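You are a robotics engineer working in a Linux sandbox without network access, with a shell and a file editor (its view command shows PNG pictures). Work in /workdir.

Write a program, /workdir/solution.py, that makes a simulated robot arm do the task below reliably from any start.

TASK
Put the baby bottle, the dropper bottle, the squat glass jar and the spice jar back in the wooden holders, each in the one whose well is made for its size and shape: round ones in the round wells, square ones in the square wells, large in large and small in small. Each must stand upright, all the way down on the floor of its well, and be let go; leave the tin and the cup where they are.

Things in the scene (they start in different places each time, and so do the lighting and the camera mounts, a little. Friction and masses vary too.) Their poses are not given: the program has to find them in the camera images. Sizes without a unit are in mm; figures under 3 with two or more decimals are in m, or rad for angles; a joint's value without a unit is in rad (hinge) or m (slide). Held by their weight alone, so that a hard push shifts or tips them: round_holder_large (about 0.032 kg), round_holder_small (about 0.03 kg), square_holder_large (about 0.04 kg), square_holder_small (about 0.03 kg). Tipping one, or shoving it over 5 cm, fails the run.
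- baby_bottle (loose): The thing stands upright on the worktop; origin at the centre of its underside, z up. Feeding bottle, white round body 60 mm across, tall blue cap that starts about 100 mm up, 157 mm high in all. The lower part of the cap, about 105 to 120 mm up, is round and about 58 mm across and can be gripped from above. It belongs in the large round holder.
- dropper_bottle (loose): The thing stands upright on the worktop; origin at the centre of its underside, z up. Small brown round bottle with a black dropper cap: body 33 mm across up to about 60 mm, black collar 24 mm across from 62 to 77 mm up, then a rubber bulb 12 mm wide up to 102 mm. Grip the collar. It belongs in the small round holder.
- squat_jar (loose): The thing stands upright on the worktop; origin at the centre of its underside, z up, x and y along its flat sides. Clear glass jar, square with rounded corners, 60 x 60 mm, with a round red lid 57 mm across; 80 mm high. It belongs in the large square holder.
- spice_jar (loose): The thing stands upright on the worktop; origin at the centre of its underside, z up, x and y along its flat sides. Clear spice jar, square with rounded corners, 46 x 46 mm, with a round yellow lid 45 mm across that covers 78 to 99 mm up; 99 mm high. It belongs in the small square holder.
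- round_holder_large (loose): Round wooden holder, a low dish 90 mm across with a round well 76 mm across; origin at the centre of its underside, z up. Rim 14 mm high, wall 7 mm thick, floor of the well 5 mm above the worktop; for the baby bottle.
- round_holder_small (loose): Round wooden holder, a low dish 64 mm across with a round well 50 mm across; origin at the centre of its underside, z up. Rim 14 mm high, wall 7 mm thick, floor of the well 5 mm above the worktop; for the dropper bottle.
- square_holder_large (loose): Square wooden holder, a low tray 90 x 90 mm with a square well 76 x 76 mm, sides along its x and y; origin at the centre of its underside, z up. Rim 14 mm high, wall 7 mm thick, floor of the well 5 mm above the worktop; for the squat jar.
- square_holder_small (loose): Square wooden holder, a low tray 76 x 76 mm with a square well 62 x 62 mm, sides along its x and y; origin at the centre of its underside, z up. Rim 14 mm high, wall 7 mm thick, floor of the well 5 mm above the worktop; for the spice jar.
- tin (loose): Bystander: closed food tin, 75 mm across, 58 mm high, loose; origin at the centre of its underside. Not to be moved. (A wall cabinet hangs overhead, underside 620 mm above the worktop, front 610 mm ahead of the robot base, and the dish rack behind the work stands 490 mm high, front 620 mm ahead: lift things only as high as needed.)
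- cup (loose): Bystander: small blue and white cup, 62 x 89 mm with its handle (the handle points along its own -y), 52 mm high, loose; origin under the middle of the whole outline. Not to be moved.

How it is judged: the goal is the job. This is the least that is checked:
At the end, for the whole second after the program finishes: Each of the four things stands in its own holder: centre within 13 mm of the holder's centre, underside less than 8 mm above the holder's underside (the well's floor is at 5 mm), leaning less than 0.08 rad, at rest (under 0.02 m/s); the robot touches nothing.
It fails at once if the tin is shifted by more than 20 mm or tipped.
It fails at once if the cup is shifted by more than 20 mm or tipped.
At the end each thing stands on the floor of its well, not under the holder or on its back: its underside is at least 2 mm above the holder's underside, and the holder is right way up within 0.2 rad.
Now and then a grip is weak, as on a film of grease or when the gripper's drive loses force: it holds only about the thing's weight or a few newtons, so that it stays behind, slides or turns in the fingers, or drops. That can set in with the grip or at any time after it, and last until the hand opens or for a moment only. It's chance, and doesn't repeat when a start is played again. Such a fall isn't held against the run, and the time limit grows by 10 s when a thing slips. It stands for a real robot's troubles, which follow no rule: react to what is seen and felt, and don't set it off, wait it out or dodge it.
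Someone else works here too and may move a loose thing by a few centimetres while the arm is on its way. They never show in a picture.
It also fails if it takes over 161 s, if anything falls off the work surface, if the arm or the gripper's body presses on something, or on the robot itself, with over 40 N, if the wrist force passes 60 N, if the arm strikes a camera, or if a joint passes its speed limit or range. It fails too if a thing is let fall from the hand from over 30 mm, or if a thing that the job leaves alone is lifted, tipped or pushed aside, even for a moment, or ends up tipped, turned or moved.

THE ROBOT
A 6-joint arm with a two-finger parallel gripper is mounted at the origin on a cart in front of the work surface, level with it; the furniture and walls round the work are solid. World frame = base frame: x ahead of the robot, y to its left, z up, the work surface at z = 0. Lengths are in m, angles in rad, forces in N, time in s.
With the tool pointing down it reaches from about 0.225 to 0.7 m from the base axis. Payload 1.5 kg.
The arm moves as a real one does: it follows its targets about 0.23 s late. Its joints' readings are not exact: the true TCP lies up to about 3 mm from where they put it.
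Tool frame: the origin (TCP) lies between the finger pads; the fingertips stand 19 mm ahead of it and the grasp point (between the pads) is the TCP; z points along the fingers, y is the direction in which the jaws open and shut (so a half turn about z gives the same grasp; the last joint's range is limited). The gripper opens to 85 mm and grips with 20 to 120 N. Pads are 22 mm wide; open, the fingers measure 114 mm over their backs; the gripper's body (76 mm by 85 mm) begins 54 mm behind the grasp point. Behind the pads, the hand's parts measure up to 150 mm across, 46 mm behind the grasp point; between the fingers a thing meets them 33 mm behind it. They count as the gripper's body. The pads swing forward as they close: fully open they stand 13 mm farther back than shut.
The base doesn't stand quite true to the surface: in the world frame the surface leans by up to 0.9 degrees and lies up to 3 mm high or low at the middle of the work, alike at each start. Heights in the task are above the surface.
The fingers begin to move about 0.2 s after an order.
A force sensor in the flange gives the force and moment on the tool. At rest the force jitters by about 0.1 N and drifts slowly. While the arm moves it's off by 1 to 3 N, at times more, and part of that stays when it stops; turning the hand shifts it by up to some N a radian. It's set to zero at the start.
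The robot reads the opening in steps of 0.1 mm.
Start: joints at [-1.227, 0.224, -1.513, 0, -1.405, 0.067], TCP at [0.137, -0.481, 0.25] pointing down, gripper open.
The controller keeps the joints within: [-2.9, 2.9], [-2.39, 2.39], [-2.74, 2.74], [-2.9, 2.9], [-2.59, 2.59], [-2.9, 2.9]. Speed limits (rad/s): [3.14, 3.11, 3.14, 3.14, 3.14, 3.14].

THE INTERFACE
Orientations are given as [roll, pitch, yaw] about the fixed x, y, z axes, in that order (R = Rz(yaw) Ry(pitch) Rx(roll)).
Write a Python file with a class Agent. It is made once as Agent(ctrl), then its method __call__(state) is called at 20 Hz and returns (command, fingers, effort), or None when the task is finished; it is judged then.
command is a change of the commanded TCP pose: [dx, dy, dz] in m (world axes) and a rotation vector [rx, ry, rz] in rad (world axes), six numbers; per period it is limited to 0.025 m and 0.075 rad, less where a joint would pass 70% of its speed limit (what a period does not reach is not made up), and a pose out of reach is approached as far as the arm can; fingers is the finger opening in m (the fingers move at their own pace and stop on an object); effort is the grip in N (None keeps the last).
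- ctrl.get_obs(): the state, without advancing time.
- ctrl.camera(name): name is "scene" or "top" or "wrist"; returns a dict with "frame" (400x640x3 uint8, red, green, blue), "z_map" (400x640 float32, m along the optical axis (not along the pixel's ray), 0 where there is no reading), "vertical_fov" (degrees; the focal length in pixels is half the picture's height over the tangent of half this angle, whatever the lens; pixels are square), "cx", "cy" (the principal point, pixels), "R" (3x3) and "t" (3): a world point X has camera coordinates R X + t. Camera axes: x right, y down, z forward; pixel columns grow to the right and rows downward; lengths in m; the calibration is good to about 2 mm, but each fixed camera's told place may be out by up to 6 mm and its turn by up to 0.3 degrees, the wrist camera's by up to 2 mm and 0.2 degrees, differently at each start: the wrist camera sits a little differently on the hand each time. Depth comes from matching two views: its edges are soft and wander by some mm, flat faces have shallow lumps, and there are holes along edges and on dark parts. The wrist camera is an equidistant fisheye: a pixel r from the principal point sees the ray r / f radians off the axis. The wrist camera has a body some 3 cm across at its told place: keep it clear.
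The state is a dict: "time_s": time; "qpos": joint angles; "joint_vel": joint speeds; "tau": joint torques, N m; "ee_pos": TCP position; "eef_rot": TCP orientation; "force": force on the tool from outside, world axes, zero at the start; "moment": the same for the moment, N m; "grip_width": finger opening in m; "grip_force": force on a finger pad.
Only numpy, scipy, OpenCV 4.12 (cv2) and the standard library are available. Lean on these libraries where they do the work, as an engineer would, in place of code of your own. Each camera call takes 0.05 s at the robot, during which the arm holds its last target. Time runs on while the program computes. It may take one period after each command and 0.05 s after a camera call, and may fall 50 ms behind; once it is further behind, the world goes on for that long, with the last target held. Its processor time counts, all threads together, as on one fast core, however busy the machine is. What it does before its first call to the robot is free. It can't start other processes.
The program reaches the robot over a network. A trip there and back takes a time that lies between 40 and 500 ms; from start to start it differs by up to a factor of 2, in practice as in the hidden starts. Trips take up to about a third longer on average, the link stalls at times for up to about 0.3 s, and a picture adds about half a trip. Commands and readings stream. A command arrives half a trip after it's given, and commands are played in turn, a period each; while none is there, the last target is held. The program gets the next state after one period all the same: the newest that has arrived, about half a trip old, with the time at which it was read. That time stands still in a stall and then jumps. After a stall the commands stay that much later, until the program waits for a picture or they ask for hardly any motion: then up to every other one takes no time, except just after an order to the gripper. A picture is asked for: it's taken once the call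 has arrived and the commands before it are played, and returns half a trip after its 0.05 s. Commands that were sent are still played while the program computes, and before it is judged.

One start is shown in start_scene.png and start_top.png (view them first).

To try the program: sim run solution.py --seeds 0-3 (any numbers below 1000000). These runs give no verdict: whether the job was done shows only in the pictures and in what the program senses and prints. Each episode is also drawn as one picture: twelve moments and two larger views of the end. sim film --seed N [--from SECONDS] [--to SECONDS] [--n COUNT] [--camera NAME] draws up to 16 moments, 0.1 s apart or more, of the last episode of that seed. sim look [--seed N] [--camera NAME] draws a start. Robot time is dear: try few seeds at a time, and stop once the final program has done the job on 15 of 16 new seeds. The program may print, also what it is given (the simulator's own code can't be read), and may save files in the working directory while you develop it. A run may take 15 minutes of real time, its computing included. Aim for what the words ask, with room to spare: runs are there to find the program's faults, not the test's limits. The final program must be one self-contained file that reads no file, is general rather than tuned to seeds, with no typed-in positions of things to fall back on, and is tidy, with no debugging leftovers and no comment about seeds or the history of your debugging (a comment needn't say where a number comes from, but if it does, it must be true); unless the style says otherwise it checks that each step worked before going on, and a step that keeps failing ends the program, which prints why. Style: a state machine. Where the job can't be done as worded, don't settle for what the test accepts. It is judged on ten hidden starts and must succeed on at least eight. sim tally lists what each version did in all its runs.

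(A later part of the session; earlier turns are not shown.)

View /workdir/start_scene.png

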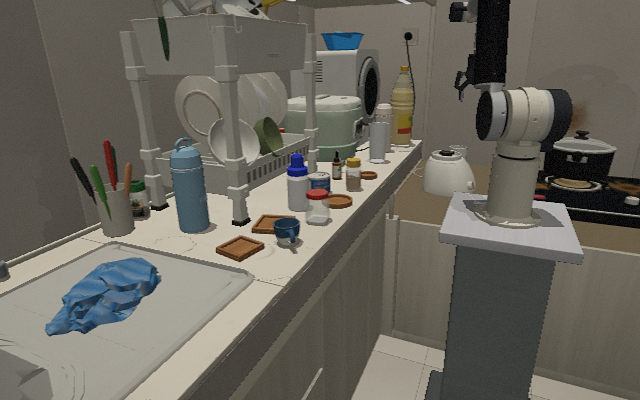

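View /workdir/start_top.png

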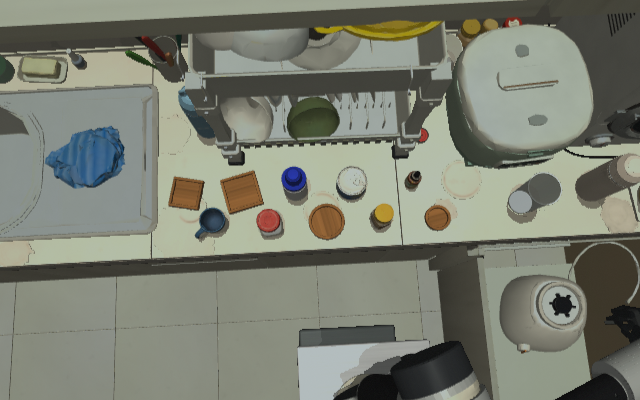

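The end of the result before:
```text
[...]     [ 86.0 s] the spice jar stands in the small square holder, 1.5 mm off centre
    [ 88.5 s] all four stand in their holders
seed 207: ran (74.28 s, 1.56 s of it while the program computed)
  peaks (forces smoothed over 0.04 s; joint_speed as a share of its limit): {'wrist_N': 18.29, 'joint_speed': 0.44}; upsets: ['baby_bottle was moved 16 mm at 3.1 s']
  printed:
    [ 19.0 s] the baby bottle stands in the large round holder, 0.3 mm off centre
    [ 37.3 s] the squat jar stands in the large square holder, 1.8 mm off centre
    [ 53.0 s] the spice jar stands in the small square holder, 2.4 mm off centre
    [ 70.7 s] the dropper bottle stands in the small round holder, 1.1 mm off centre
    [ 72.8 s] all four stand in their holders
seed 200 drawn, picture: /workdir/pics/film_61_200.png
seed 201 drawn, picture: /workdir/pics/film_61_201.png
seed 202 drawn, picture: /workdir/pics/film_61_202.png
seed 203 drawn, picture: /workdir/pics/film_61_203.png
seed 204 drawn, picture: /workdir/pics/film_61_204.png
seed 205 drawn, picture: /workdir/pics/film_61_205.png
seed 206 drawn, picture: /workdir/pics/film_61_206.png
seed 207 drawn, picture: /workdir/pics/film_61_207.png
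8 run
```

```bash
cd /workdir; cat > ends.py <<'E'
import cv2,numpy as np,sys
r,a=sys.argv[1],int(sys.argv[2]);o=[]
for s in range(a,a+8):
    im=cv2.imread(f'pics/film_{r}_{s}.png')[675+130:675+290,600+130:600+480];im=cv2.resize(im,None,fx=2.6,fy=2.6,interpolation=2);cv2.putText(im,str(s),(5,25),0,.9,(0,0,255),2);o.append(im)
cv2.imwrite('m.png',np.vstack([np.hstack(o[i:i+2]) for i in range(0,8,2)]))
E
python3 ends.py 61 200; sim film --seed 203 --from 4.5 --to 21 --n 16 --camera wrist
```

View /workdir/m.png

View /workdir/pics/part_2_203.png

```text
picture: /workdir/pics/part_2_203.png
```

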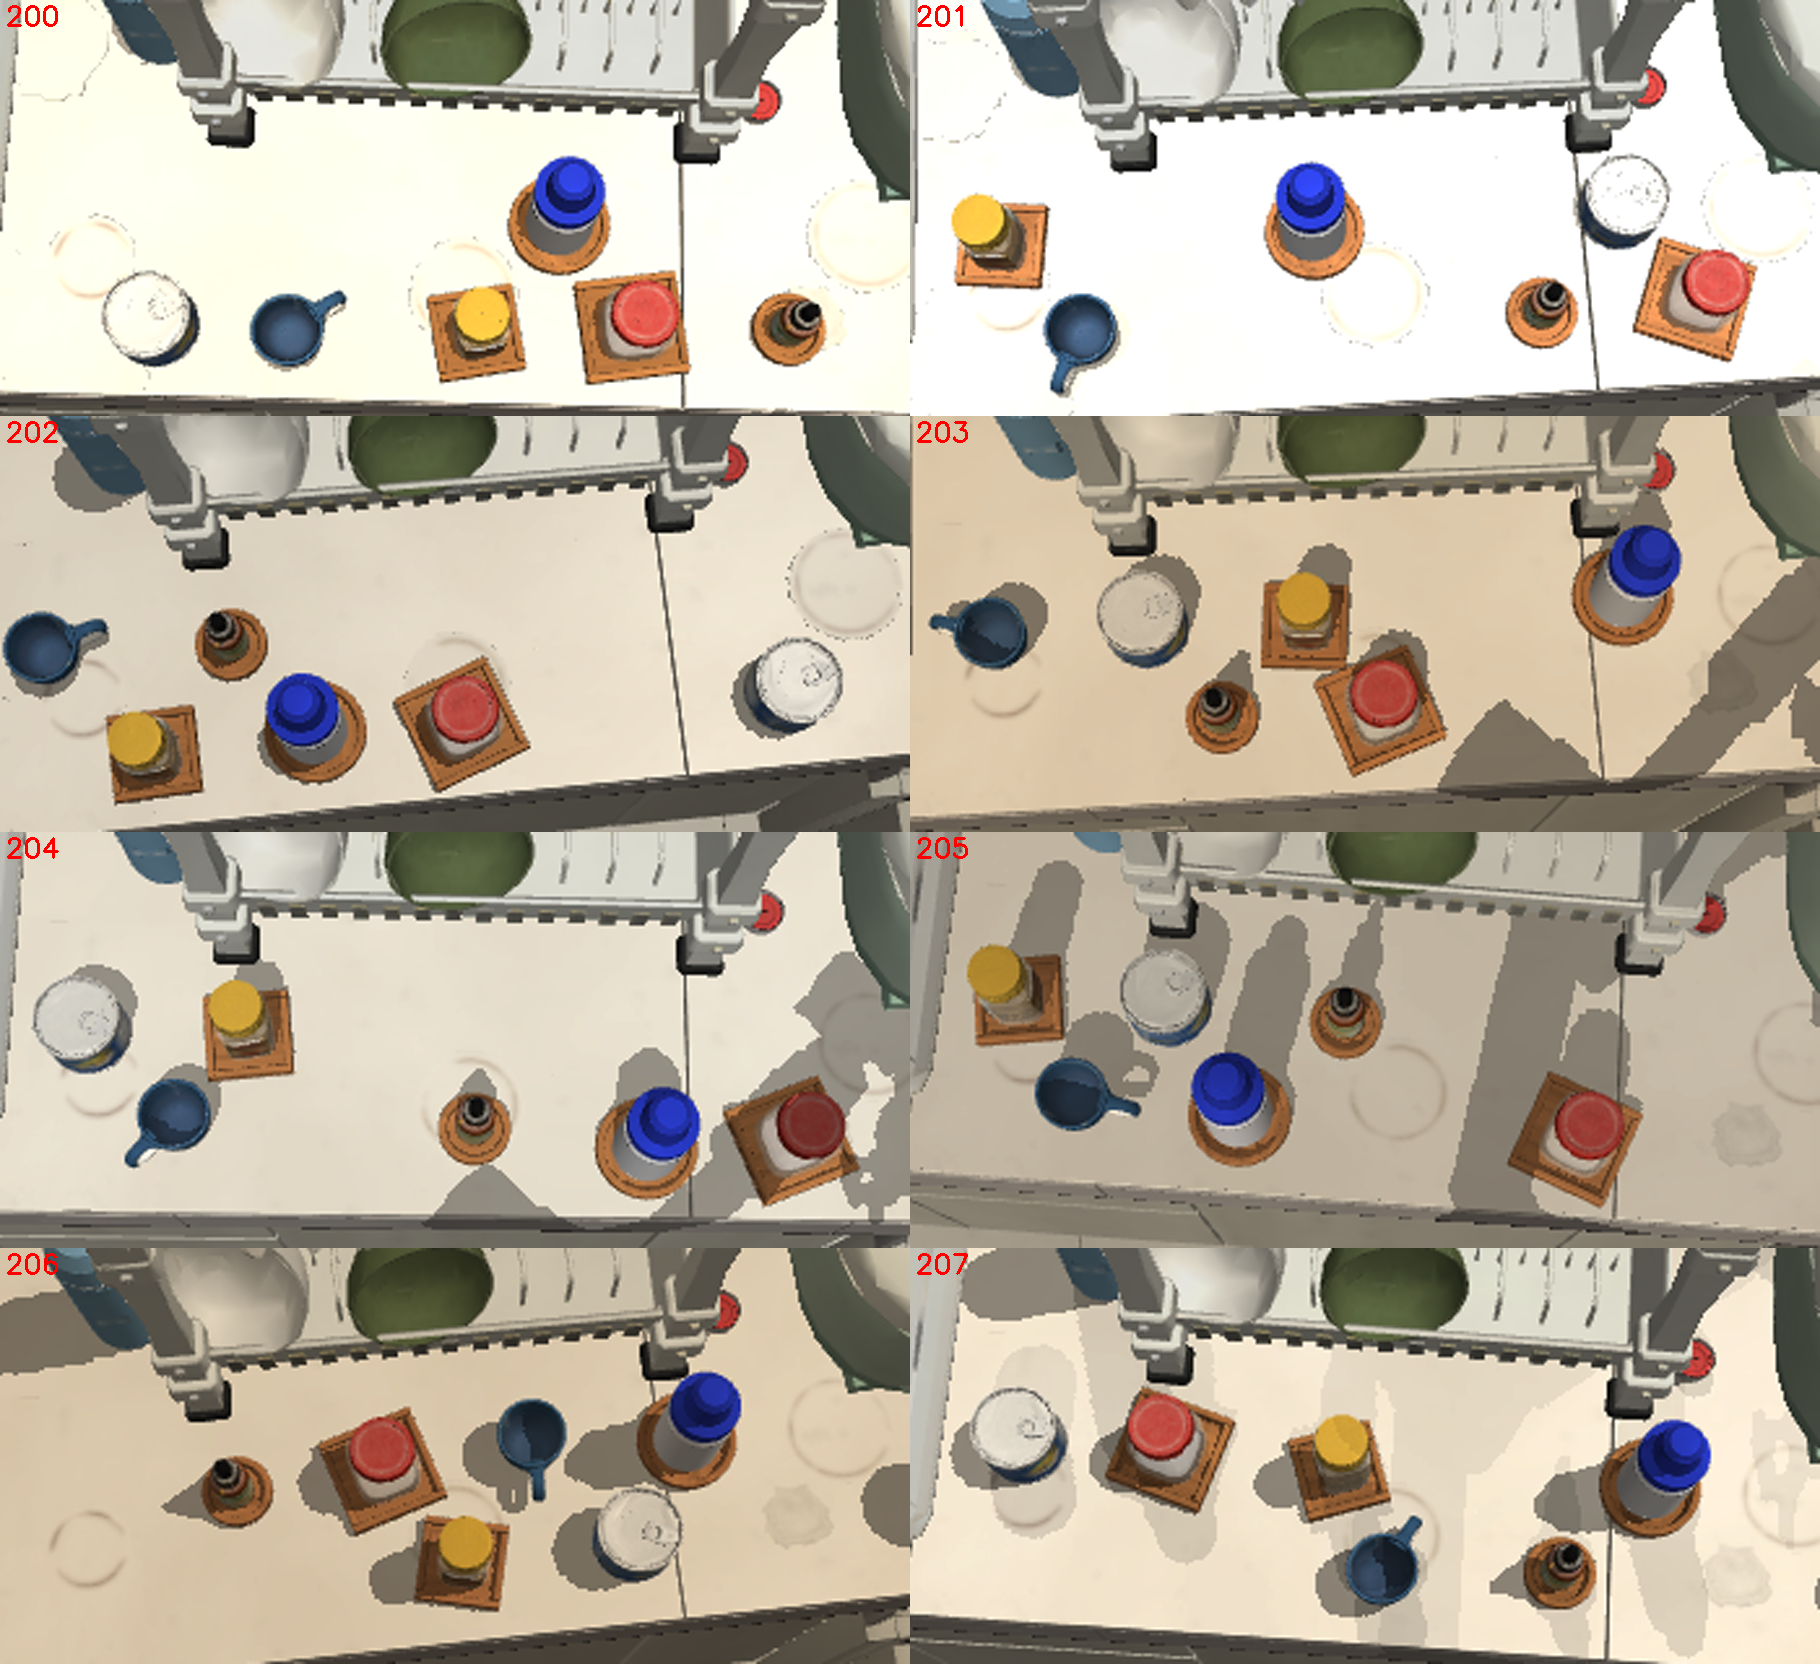

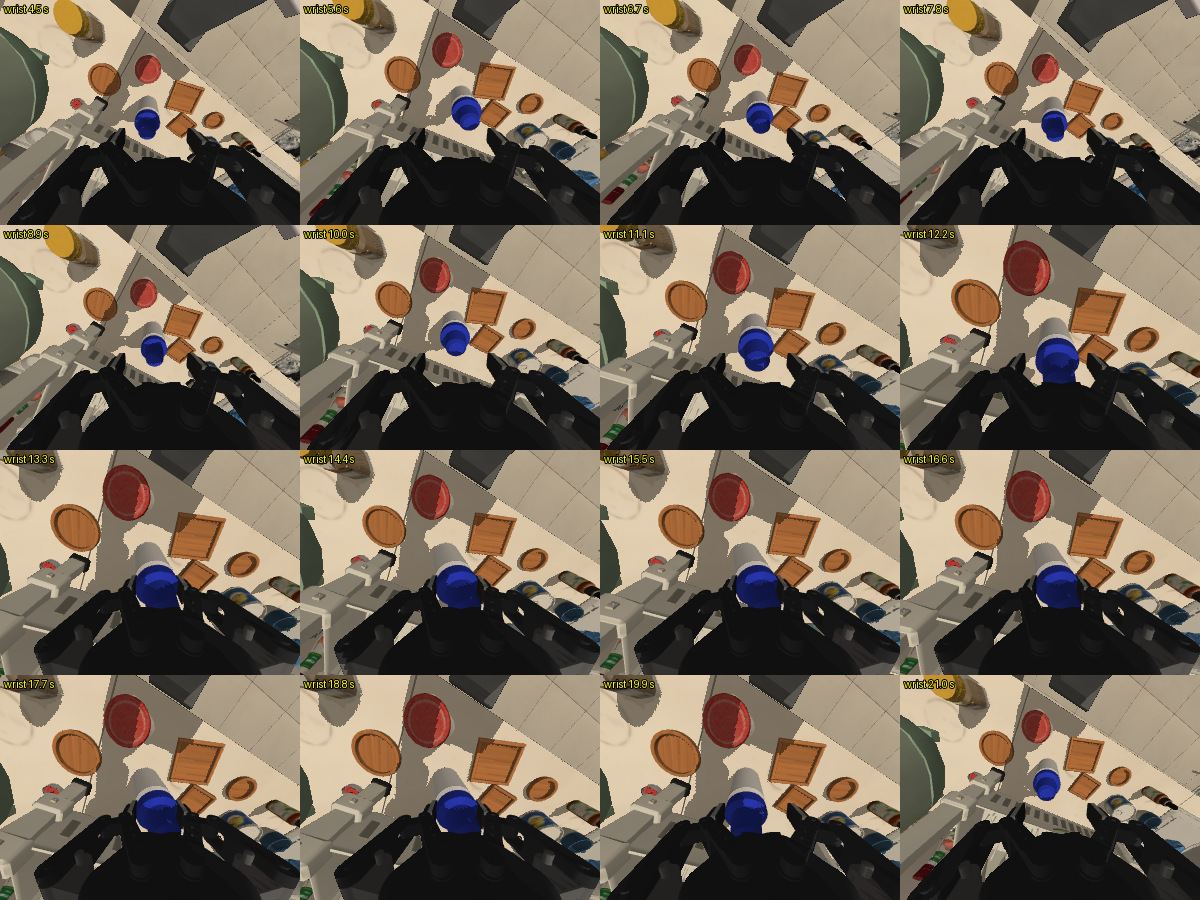

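```bash
cd /workdir; sim run solution.py --seeds 208-215 | tee out.txt; r=$(grep -o 'film_[0-9]*_208' out.txt | cut -d_ -f2); python3 ends.py $r 208
```

View /workdir/m.png

```text
seed 208: ran (79.04 s, 1.51 s of it while the program computed)
  peaks (forces smoothed over 0.04 s; joint_speed as a share of its limit): {'wrist_N': 16.79, 'joint_speed': 0.45}
  printed:
    [ 17.4 s] the spice jar stands in the small square holder, 1.3 mm off centre
    [ 36.1 s] the baby bottle stands in the large round holder, 0.9 mm off centre
    [ 52.5 s] the dropper bottle stands in the small round holder, 1.0 mm off centre
    [ 71.5 s] the squat jar stands in the large square holder, 1.4 mm off centre
    [ 77.6 s] all four stand in their holders
seed 209: ran (78.19 s, 1.93 s of it while the program computed)
  peaks (forces smoothed over 0.04 s; joint_speed as a share of its limit): {'wrist_N': 19.41, 'joint_speed': 0.37}
  printed:
    [ 21.4 s] the dropper bottle stands in the small round holder, 1.7 mm off centre
    [ 39.5 s] the baby bottle stands in the large round holder, 0.0 mm off centre
    [ 56.4 s] the spice jar stands in the small square holder, 0.6 mm off centre
    [ 73.9 s] the squat jar stands in the large square holder, 0.3 mm off centre
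    [ 76.8 s] all four stand in their holders
seed 210: ran (71.36 s, 1.79 s of it while the program computed)
  peaks (forces smoothed over 0.04 s; joint_speed as a share of its limit): {'wrist_N': 20.95, 'joint_speed': 0.45}; upsets: ['baby_bottle was moved 23 mm at 5.1 s']
  printed:
    [ 17.9 s] the dropper bottle stands in the small round holder, 1.2 mm off centre
    [ 35.8 s] the baby bottle stands in the large round holder, 1.7 mm off centre
    [ 51.9 s] the squat jar stands in the large square holder, 1.2 mm off centre
    [ 66.7 s] the spice jar stands in the small square holder, 1.3 mm off centre
    [ 70.0 s] all four stand in their holders
seed 211: ran (88.35 s, 1.52 s of it while the program computed)
  peaks (forces smoothed over 0.04 s; joint_speed as a share of its limit): {'wrist_N': 19.11, 'joint_speed': 0.49}; upsets: ['baby_bottle was moved 22 mm at 31.2 s']
  printed:
    [  9.3 s] dropper bottle, GRASP: the fingers closed to 23 mm with 2 N
    [ 28.1 s] the dropper bottle stands in the small round holder, 0.8 mm off centre
    [ 43.5 s] the squat jar stands in the large square holder, 1.1 mm off centre
    [ 59.6 s] the spice jar stands in the small square holder, 0.9 mm off centre
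    [ 80.7 s] the baby bottle stands in the large round holder, 0.1 mm off centre
    [ 86.9 s] all four stand in their holders
seed 212: ran (74.97 s, 1.63 s of it while the program computed)
  peaks (forces smoothed over 0.04 s; joint_speed as a share of its limit): {'wrist_N': 15.04, 'joint_speed': 0.35}
  printed:
    [ 21.4 s] the baby bottle stands in the large round holder, 0.4 mm off centre
    [ 38.6 s] the dropper bottle stands in the small round holder, 0.5 mm off centre
    [ 53.7 s] the spice jar stands in the small square holder, 0.2 mm off centre
    [ 70.3 s] the squat jar stands in the large square holder, 0.5 mm off centre
    [ 73.5 s] all four stand in their holders
seed 213: ran (74.56 s, 1.38 s of it while the program computed)
  peaks (forces smoothed over 0.04 s; joint_speed as a share of its limit): {'wrist_N': 19.32, 'joint_speed': 0.37}
  printed:
    [ 22.0 s] the baby bottle stands in the large round holder, 0.1 mm off centre
    [ 37.3 s] the squat jar stands in the large square holder, 1.2 mm off centre
    [ 54.5 s] the spice jar stands in the small square holder, 0.3 mm off centre
    [ 70.8 s] the dropper bottle stands in the small round holder, 1.2 mm off centre
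    [ 73.1 s] all four stand in their holders
seed 214: ran (73.13 s, 1.51 s of it while the program computed)
  peaks (forces smoothed over 0.04 s; joint_speed as a share of its limit): {'wrist_N': 16.4, 'joint_speed': 0.42}; upsets: ['baby_bottle was moved 24 mm at 3.6 s']
  printed:
    [ 18.0 s] the spice jar stands in the small square holder, 0.7 mm off centre
    [ 35.6 s] the squat jar stands in the large square holder, 0.9 mm off centre
    [ 53.6 s] the dropper bottle stands in the small round holder, 1.2 mm off centre
    [ 69.4 s] the baby bottle stands in the large round holder, 2.1 mm off centre
    [ 71.7 s] all four stand in their holders
seed 215: ran (73.68 s, 1.55 s of it while the program computed)
  peaks (forces smoothed over 0.04 s; joint_speed as a share of its limit): {'wrist_N': 18.62, 'joint_speed': 0.37}; upsets: ['baby_bottle was moved 25 mm at 3.6 s']
  printed:
    [ 20.4 s] the dropper bottle stands in the small round holder, 0.9 mm off centre
    [ 36.1 s] the squat jar stands in the large square holder, 0.6 mm off centre
    [ 53.2 s] the spice jar stands in the small square holder, 1.3 mm off centre
    [ 69.8 s] the baby bottle stands in the large round holder, 0.9 mm off centre
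    [ 72.2 s] all four stand in their holders
seed 208 drawn, picture: /workdir/pics/film_69_208.png
seed 209 drawn, picture: /workdir/pics/film_69_209.png
seed 210 drawn, picture: /workdir/pics/film_69_210.png
seed 211 drawn, picture: /workdir/pics/film_69_211.png
seed 212 drawn, picture: /workdir/pics/film_69_212.png
seed 213 drawn, picture: /workdir/pics/film_69_213.png
seed 214 drawn, picture: /workdir/pics/film_69_214.png
seed 215 drawn, picture: /workdir/pics/film_69_215.png
8 run
```

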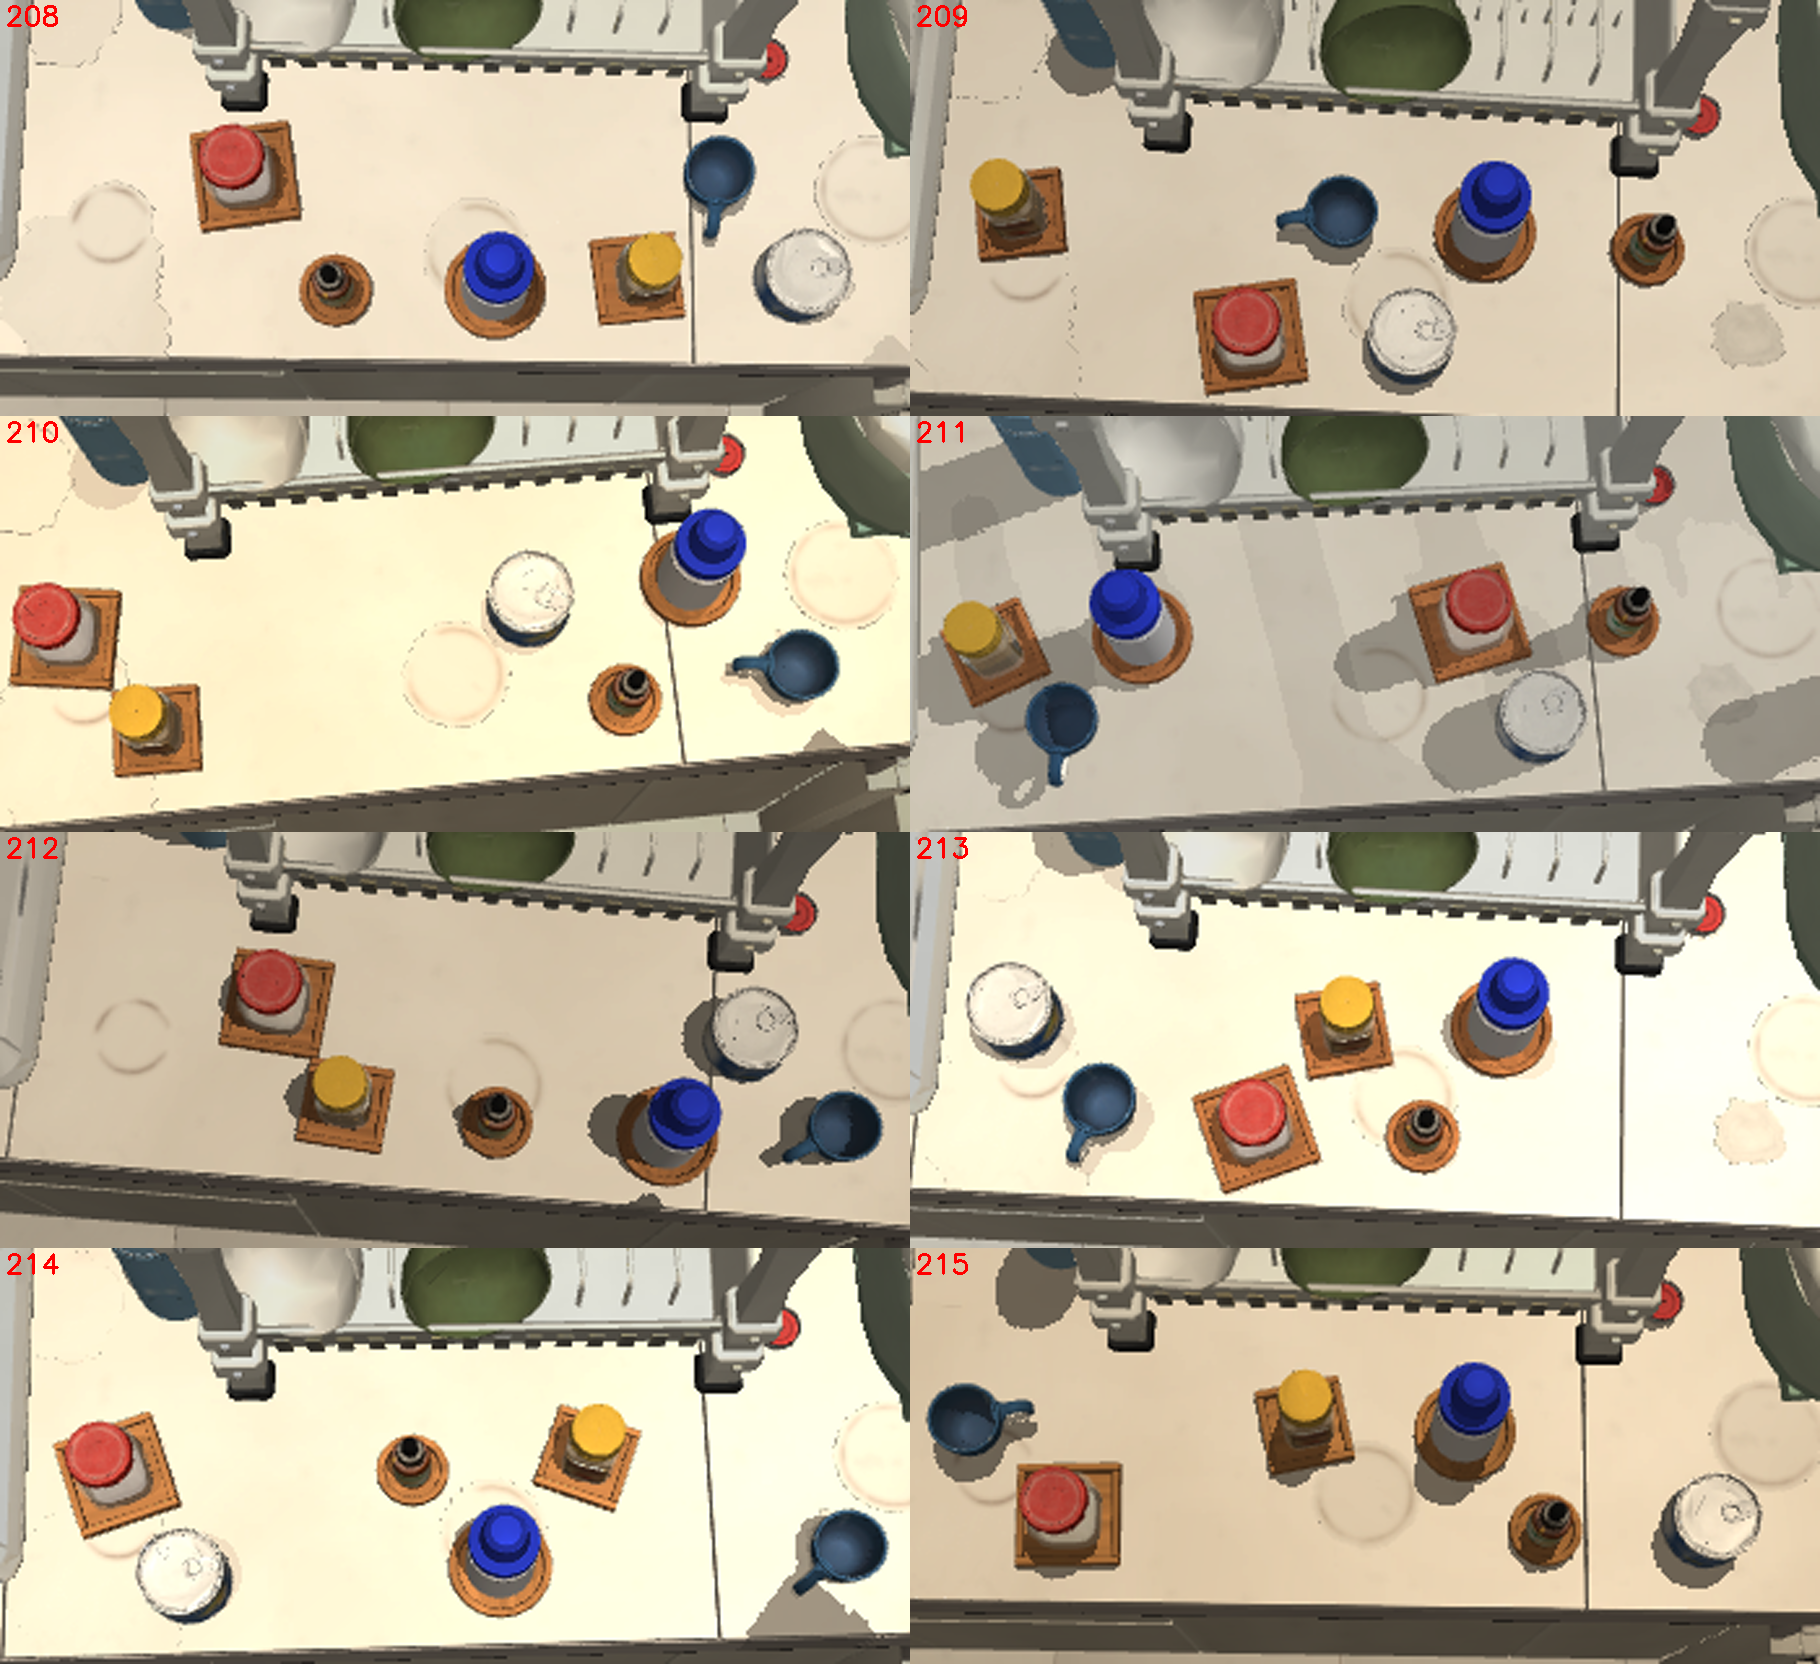

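```bash
cd /workdir; for s in $(seq 200 215); do sim film --seed $s --n 2 --camera top; done | awk '{print $2}' > films.txt; python3 -c "
import cv2,numpy as np
o=[]
for f in open('films.txt').read().split():
    im=cv2.imread(f);sh=im.shape;w=im.shape[1]//2;a,b=im[:,:w],im[:,w:2*w];h=im.shape[0]
    d=np.clip(cv2.absdiff(a,b).astype(int)*3,0,255).astype(np.uint8);s=np.s_[int(h*.3):int(h*.65),int(w*.22):int(w*.8)]
    o.append(cv2.resize(np.hstack([b[s],d[s]]),(960,215)))
print(sh);cv2.imwrite('m.png',np.vstack([np.hstack(o[i:i+2]) for i in range(0,16,2)]))"; sim tally solution.py; grep -n -i 'seed\|debug\|open(' solution.py; mkdir -p dev_files; mv *.py *.sh *.txt verbose tipwhich m2.png dev_files/; mv dev_files/solution.py .; rm -rf d __pycache__; ls
```

View /workdir/m.png

```text
(450, 1200, 3)
version 1, probe0.py: 3 runs, on seeds 1-3; peak wrist force 0 N, highest fall 0 mm, largest shift of a thing to be left alone 0 mm
version 2, probe1.py: 1 runs, on seeds 3; peak wrist force 1 N, highest fall 0 mm, largest shift of a thing to be left alone 0 mm
version 3, dev.py: 3 runs, on seeds 1-3; peak wrist force 21 N, highest fall 3 mm, largest shift of a thing to be left alone 0 mm
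version 4, probe0.py: 24 runs, on seeds 100-123; peak wrist force 0 N, highest fall 0 mm, largest shift of a thing to be left alone 0 mm
version 5, dev.py: 4 runs, on seeds 2,4-6; peak wrist force 22 N, highest fall 0 mm, largest shift of a thing to be left alone 0 mm
version 6, tip.py: 3 runs, on seeds 2-4; peak wrist force 22 N, highest fall 21 mm, largest shift of a thing to be left alone 0 mm
version 7, tip.py: 3 runs, on seeds 2-4; peak wrist force 22 N, highest fall 15 mm, largest shift of a thing to be left alone 0 mm
version 8, dev.py: 8 runs, on seeds 7-14; peak wrist force 22 N, highest fall 0 mm, largest shift of a thing to be left alone 0 mm
version 9, drop.py: 4 runs, on seeds 7,9-10,13; peak wrist force 20 N, highest fall 852 mm, largest shift of a thing to be left alone 1 mm
version 10, solution.py as it stands: 16 runs, on seeds 200-215; peak wrist force 21 N, highest fall 0 mm, largest shift of a thing to be left alone 0 mm
dev_files
m.png
pics
solution.py
start_scene.png
start_top.png
```

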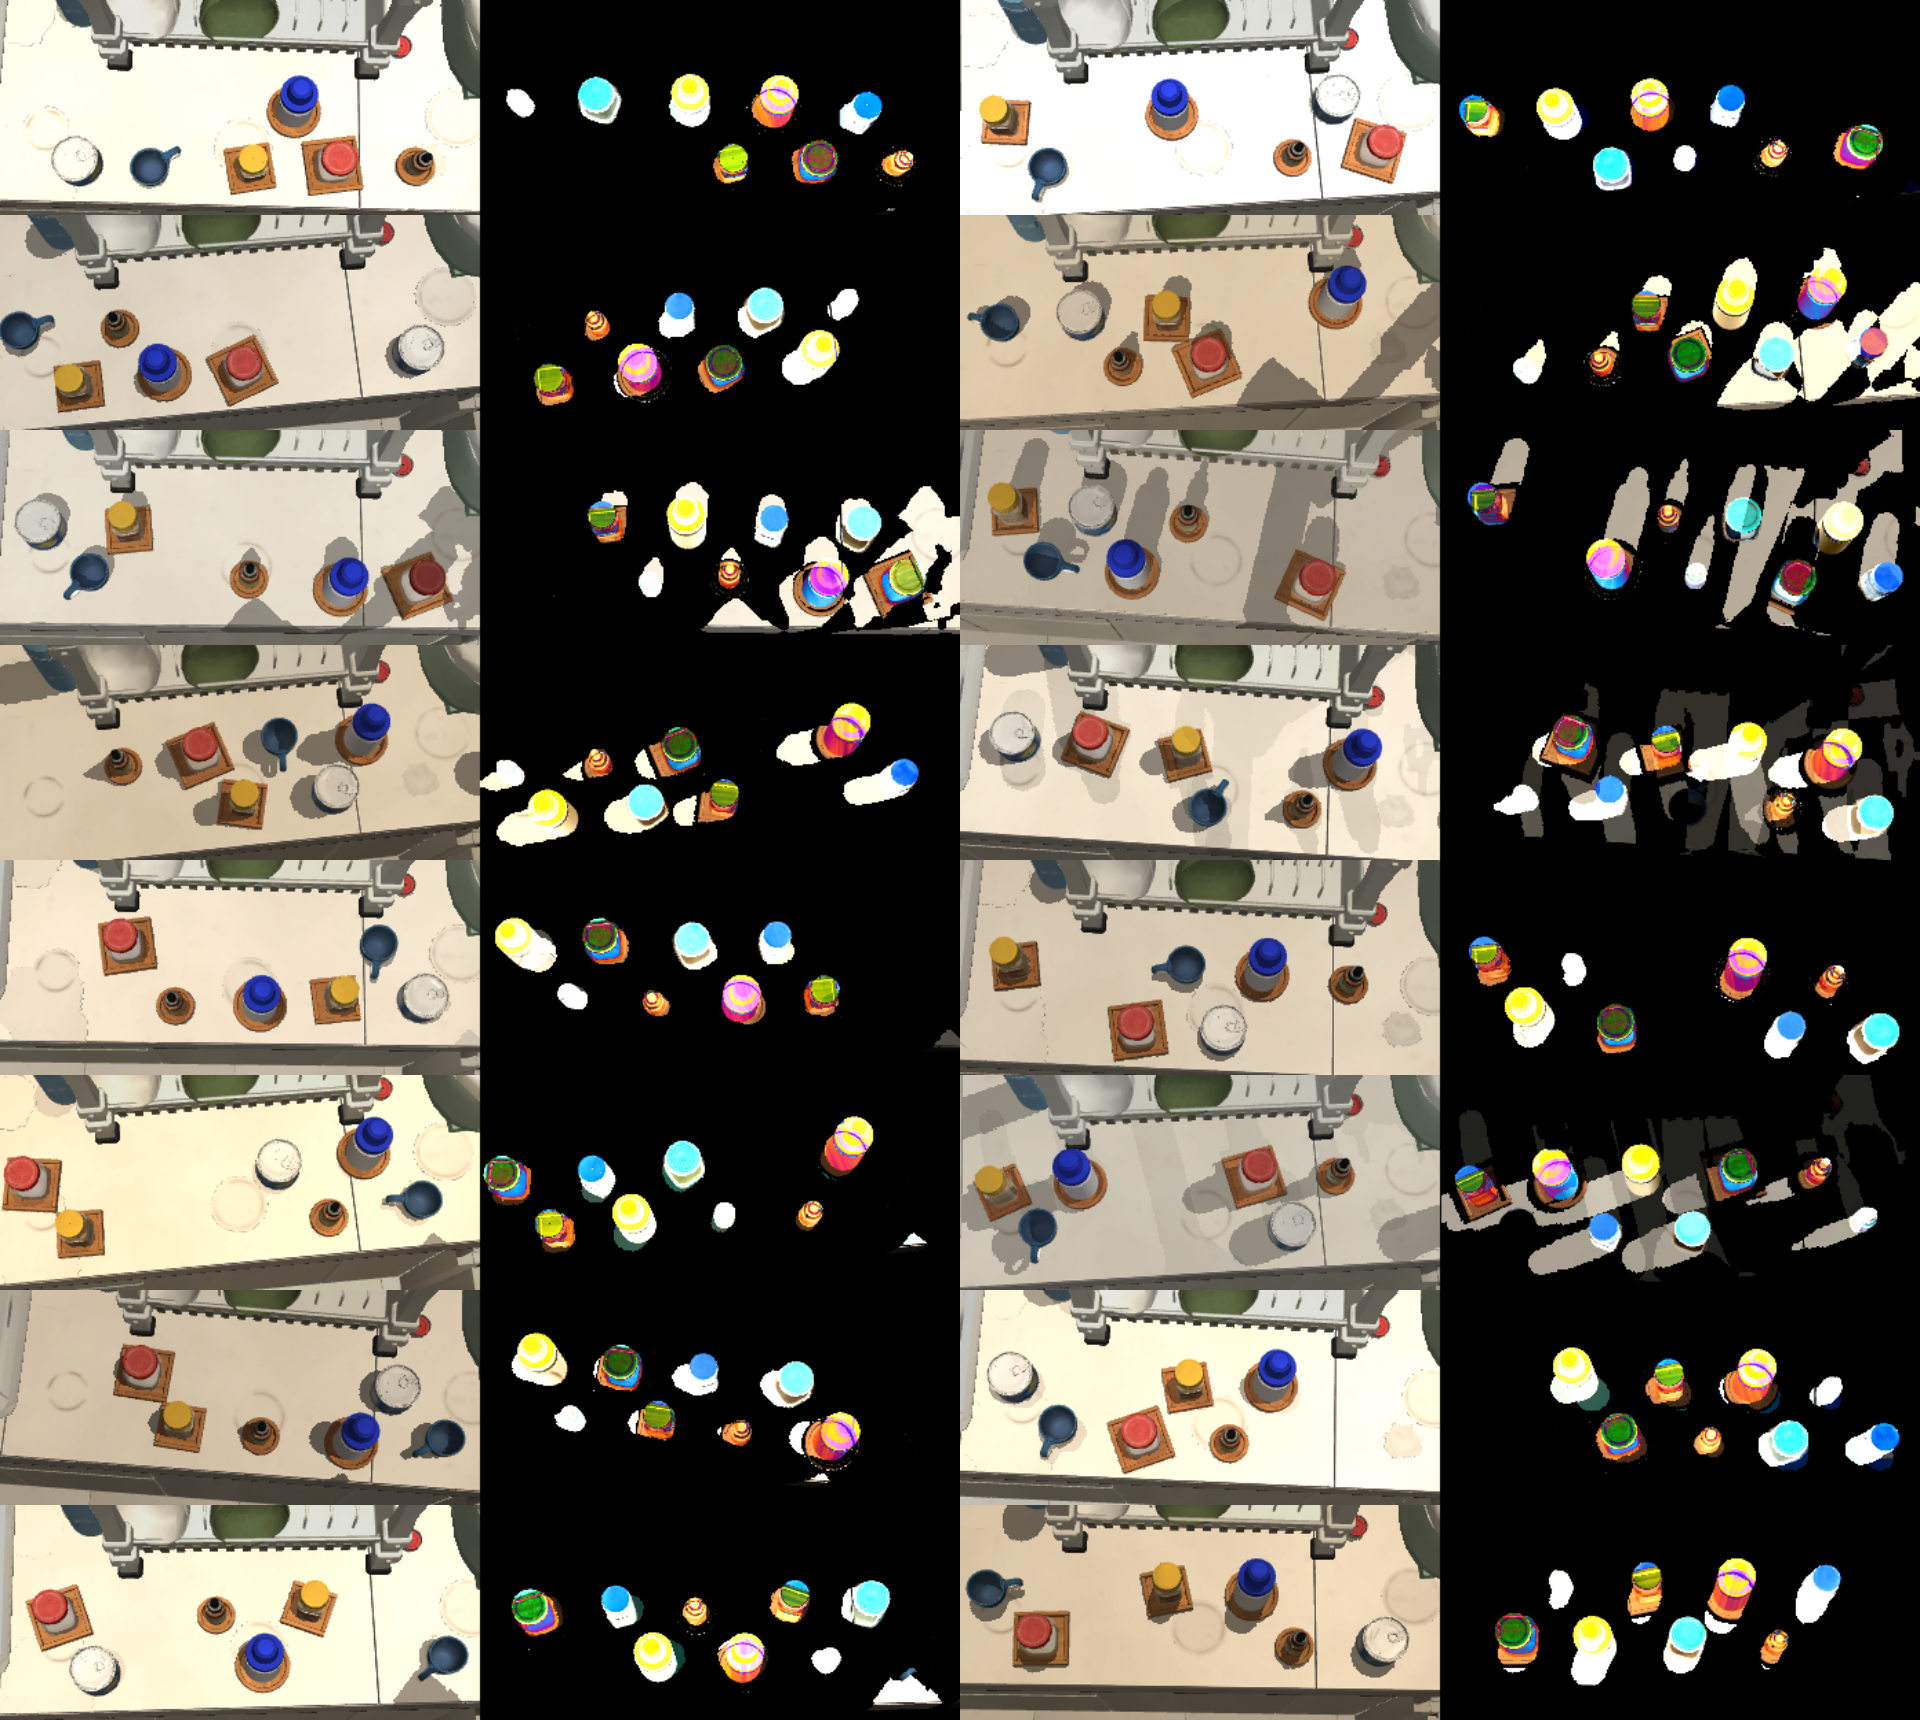

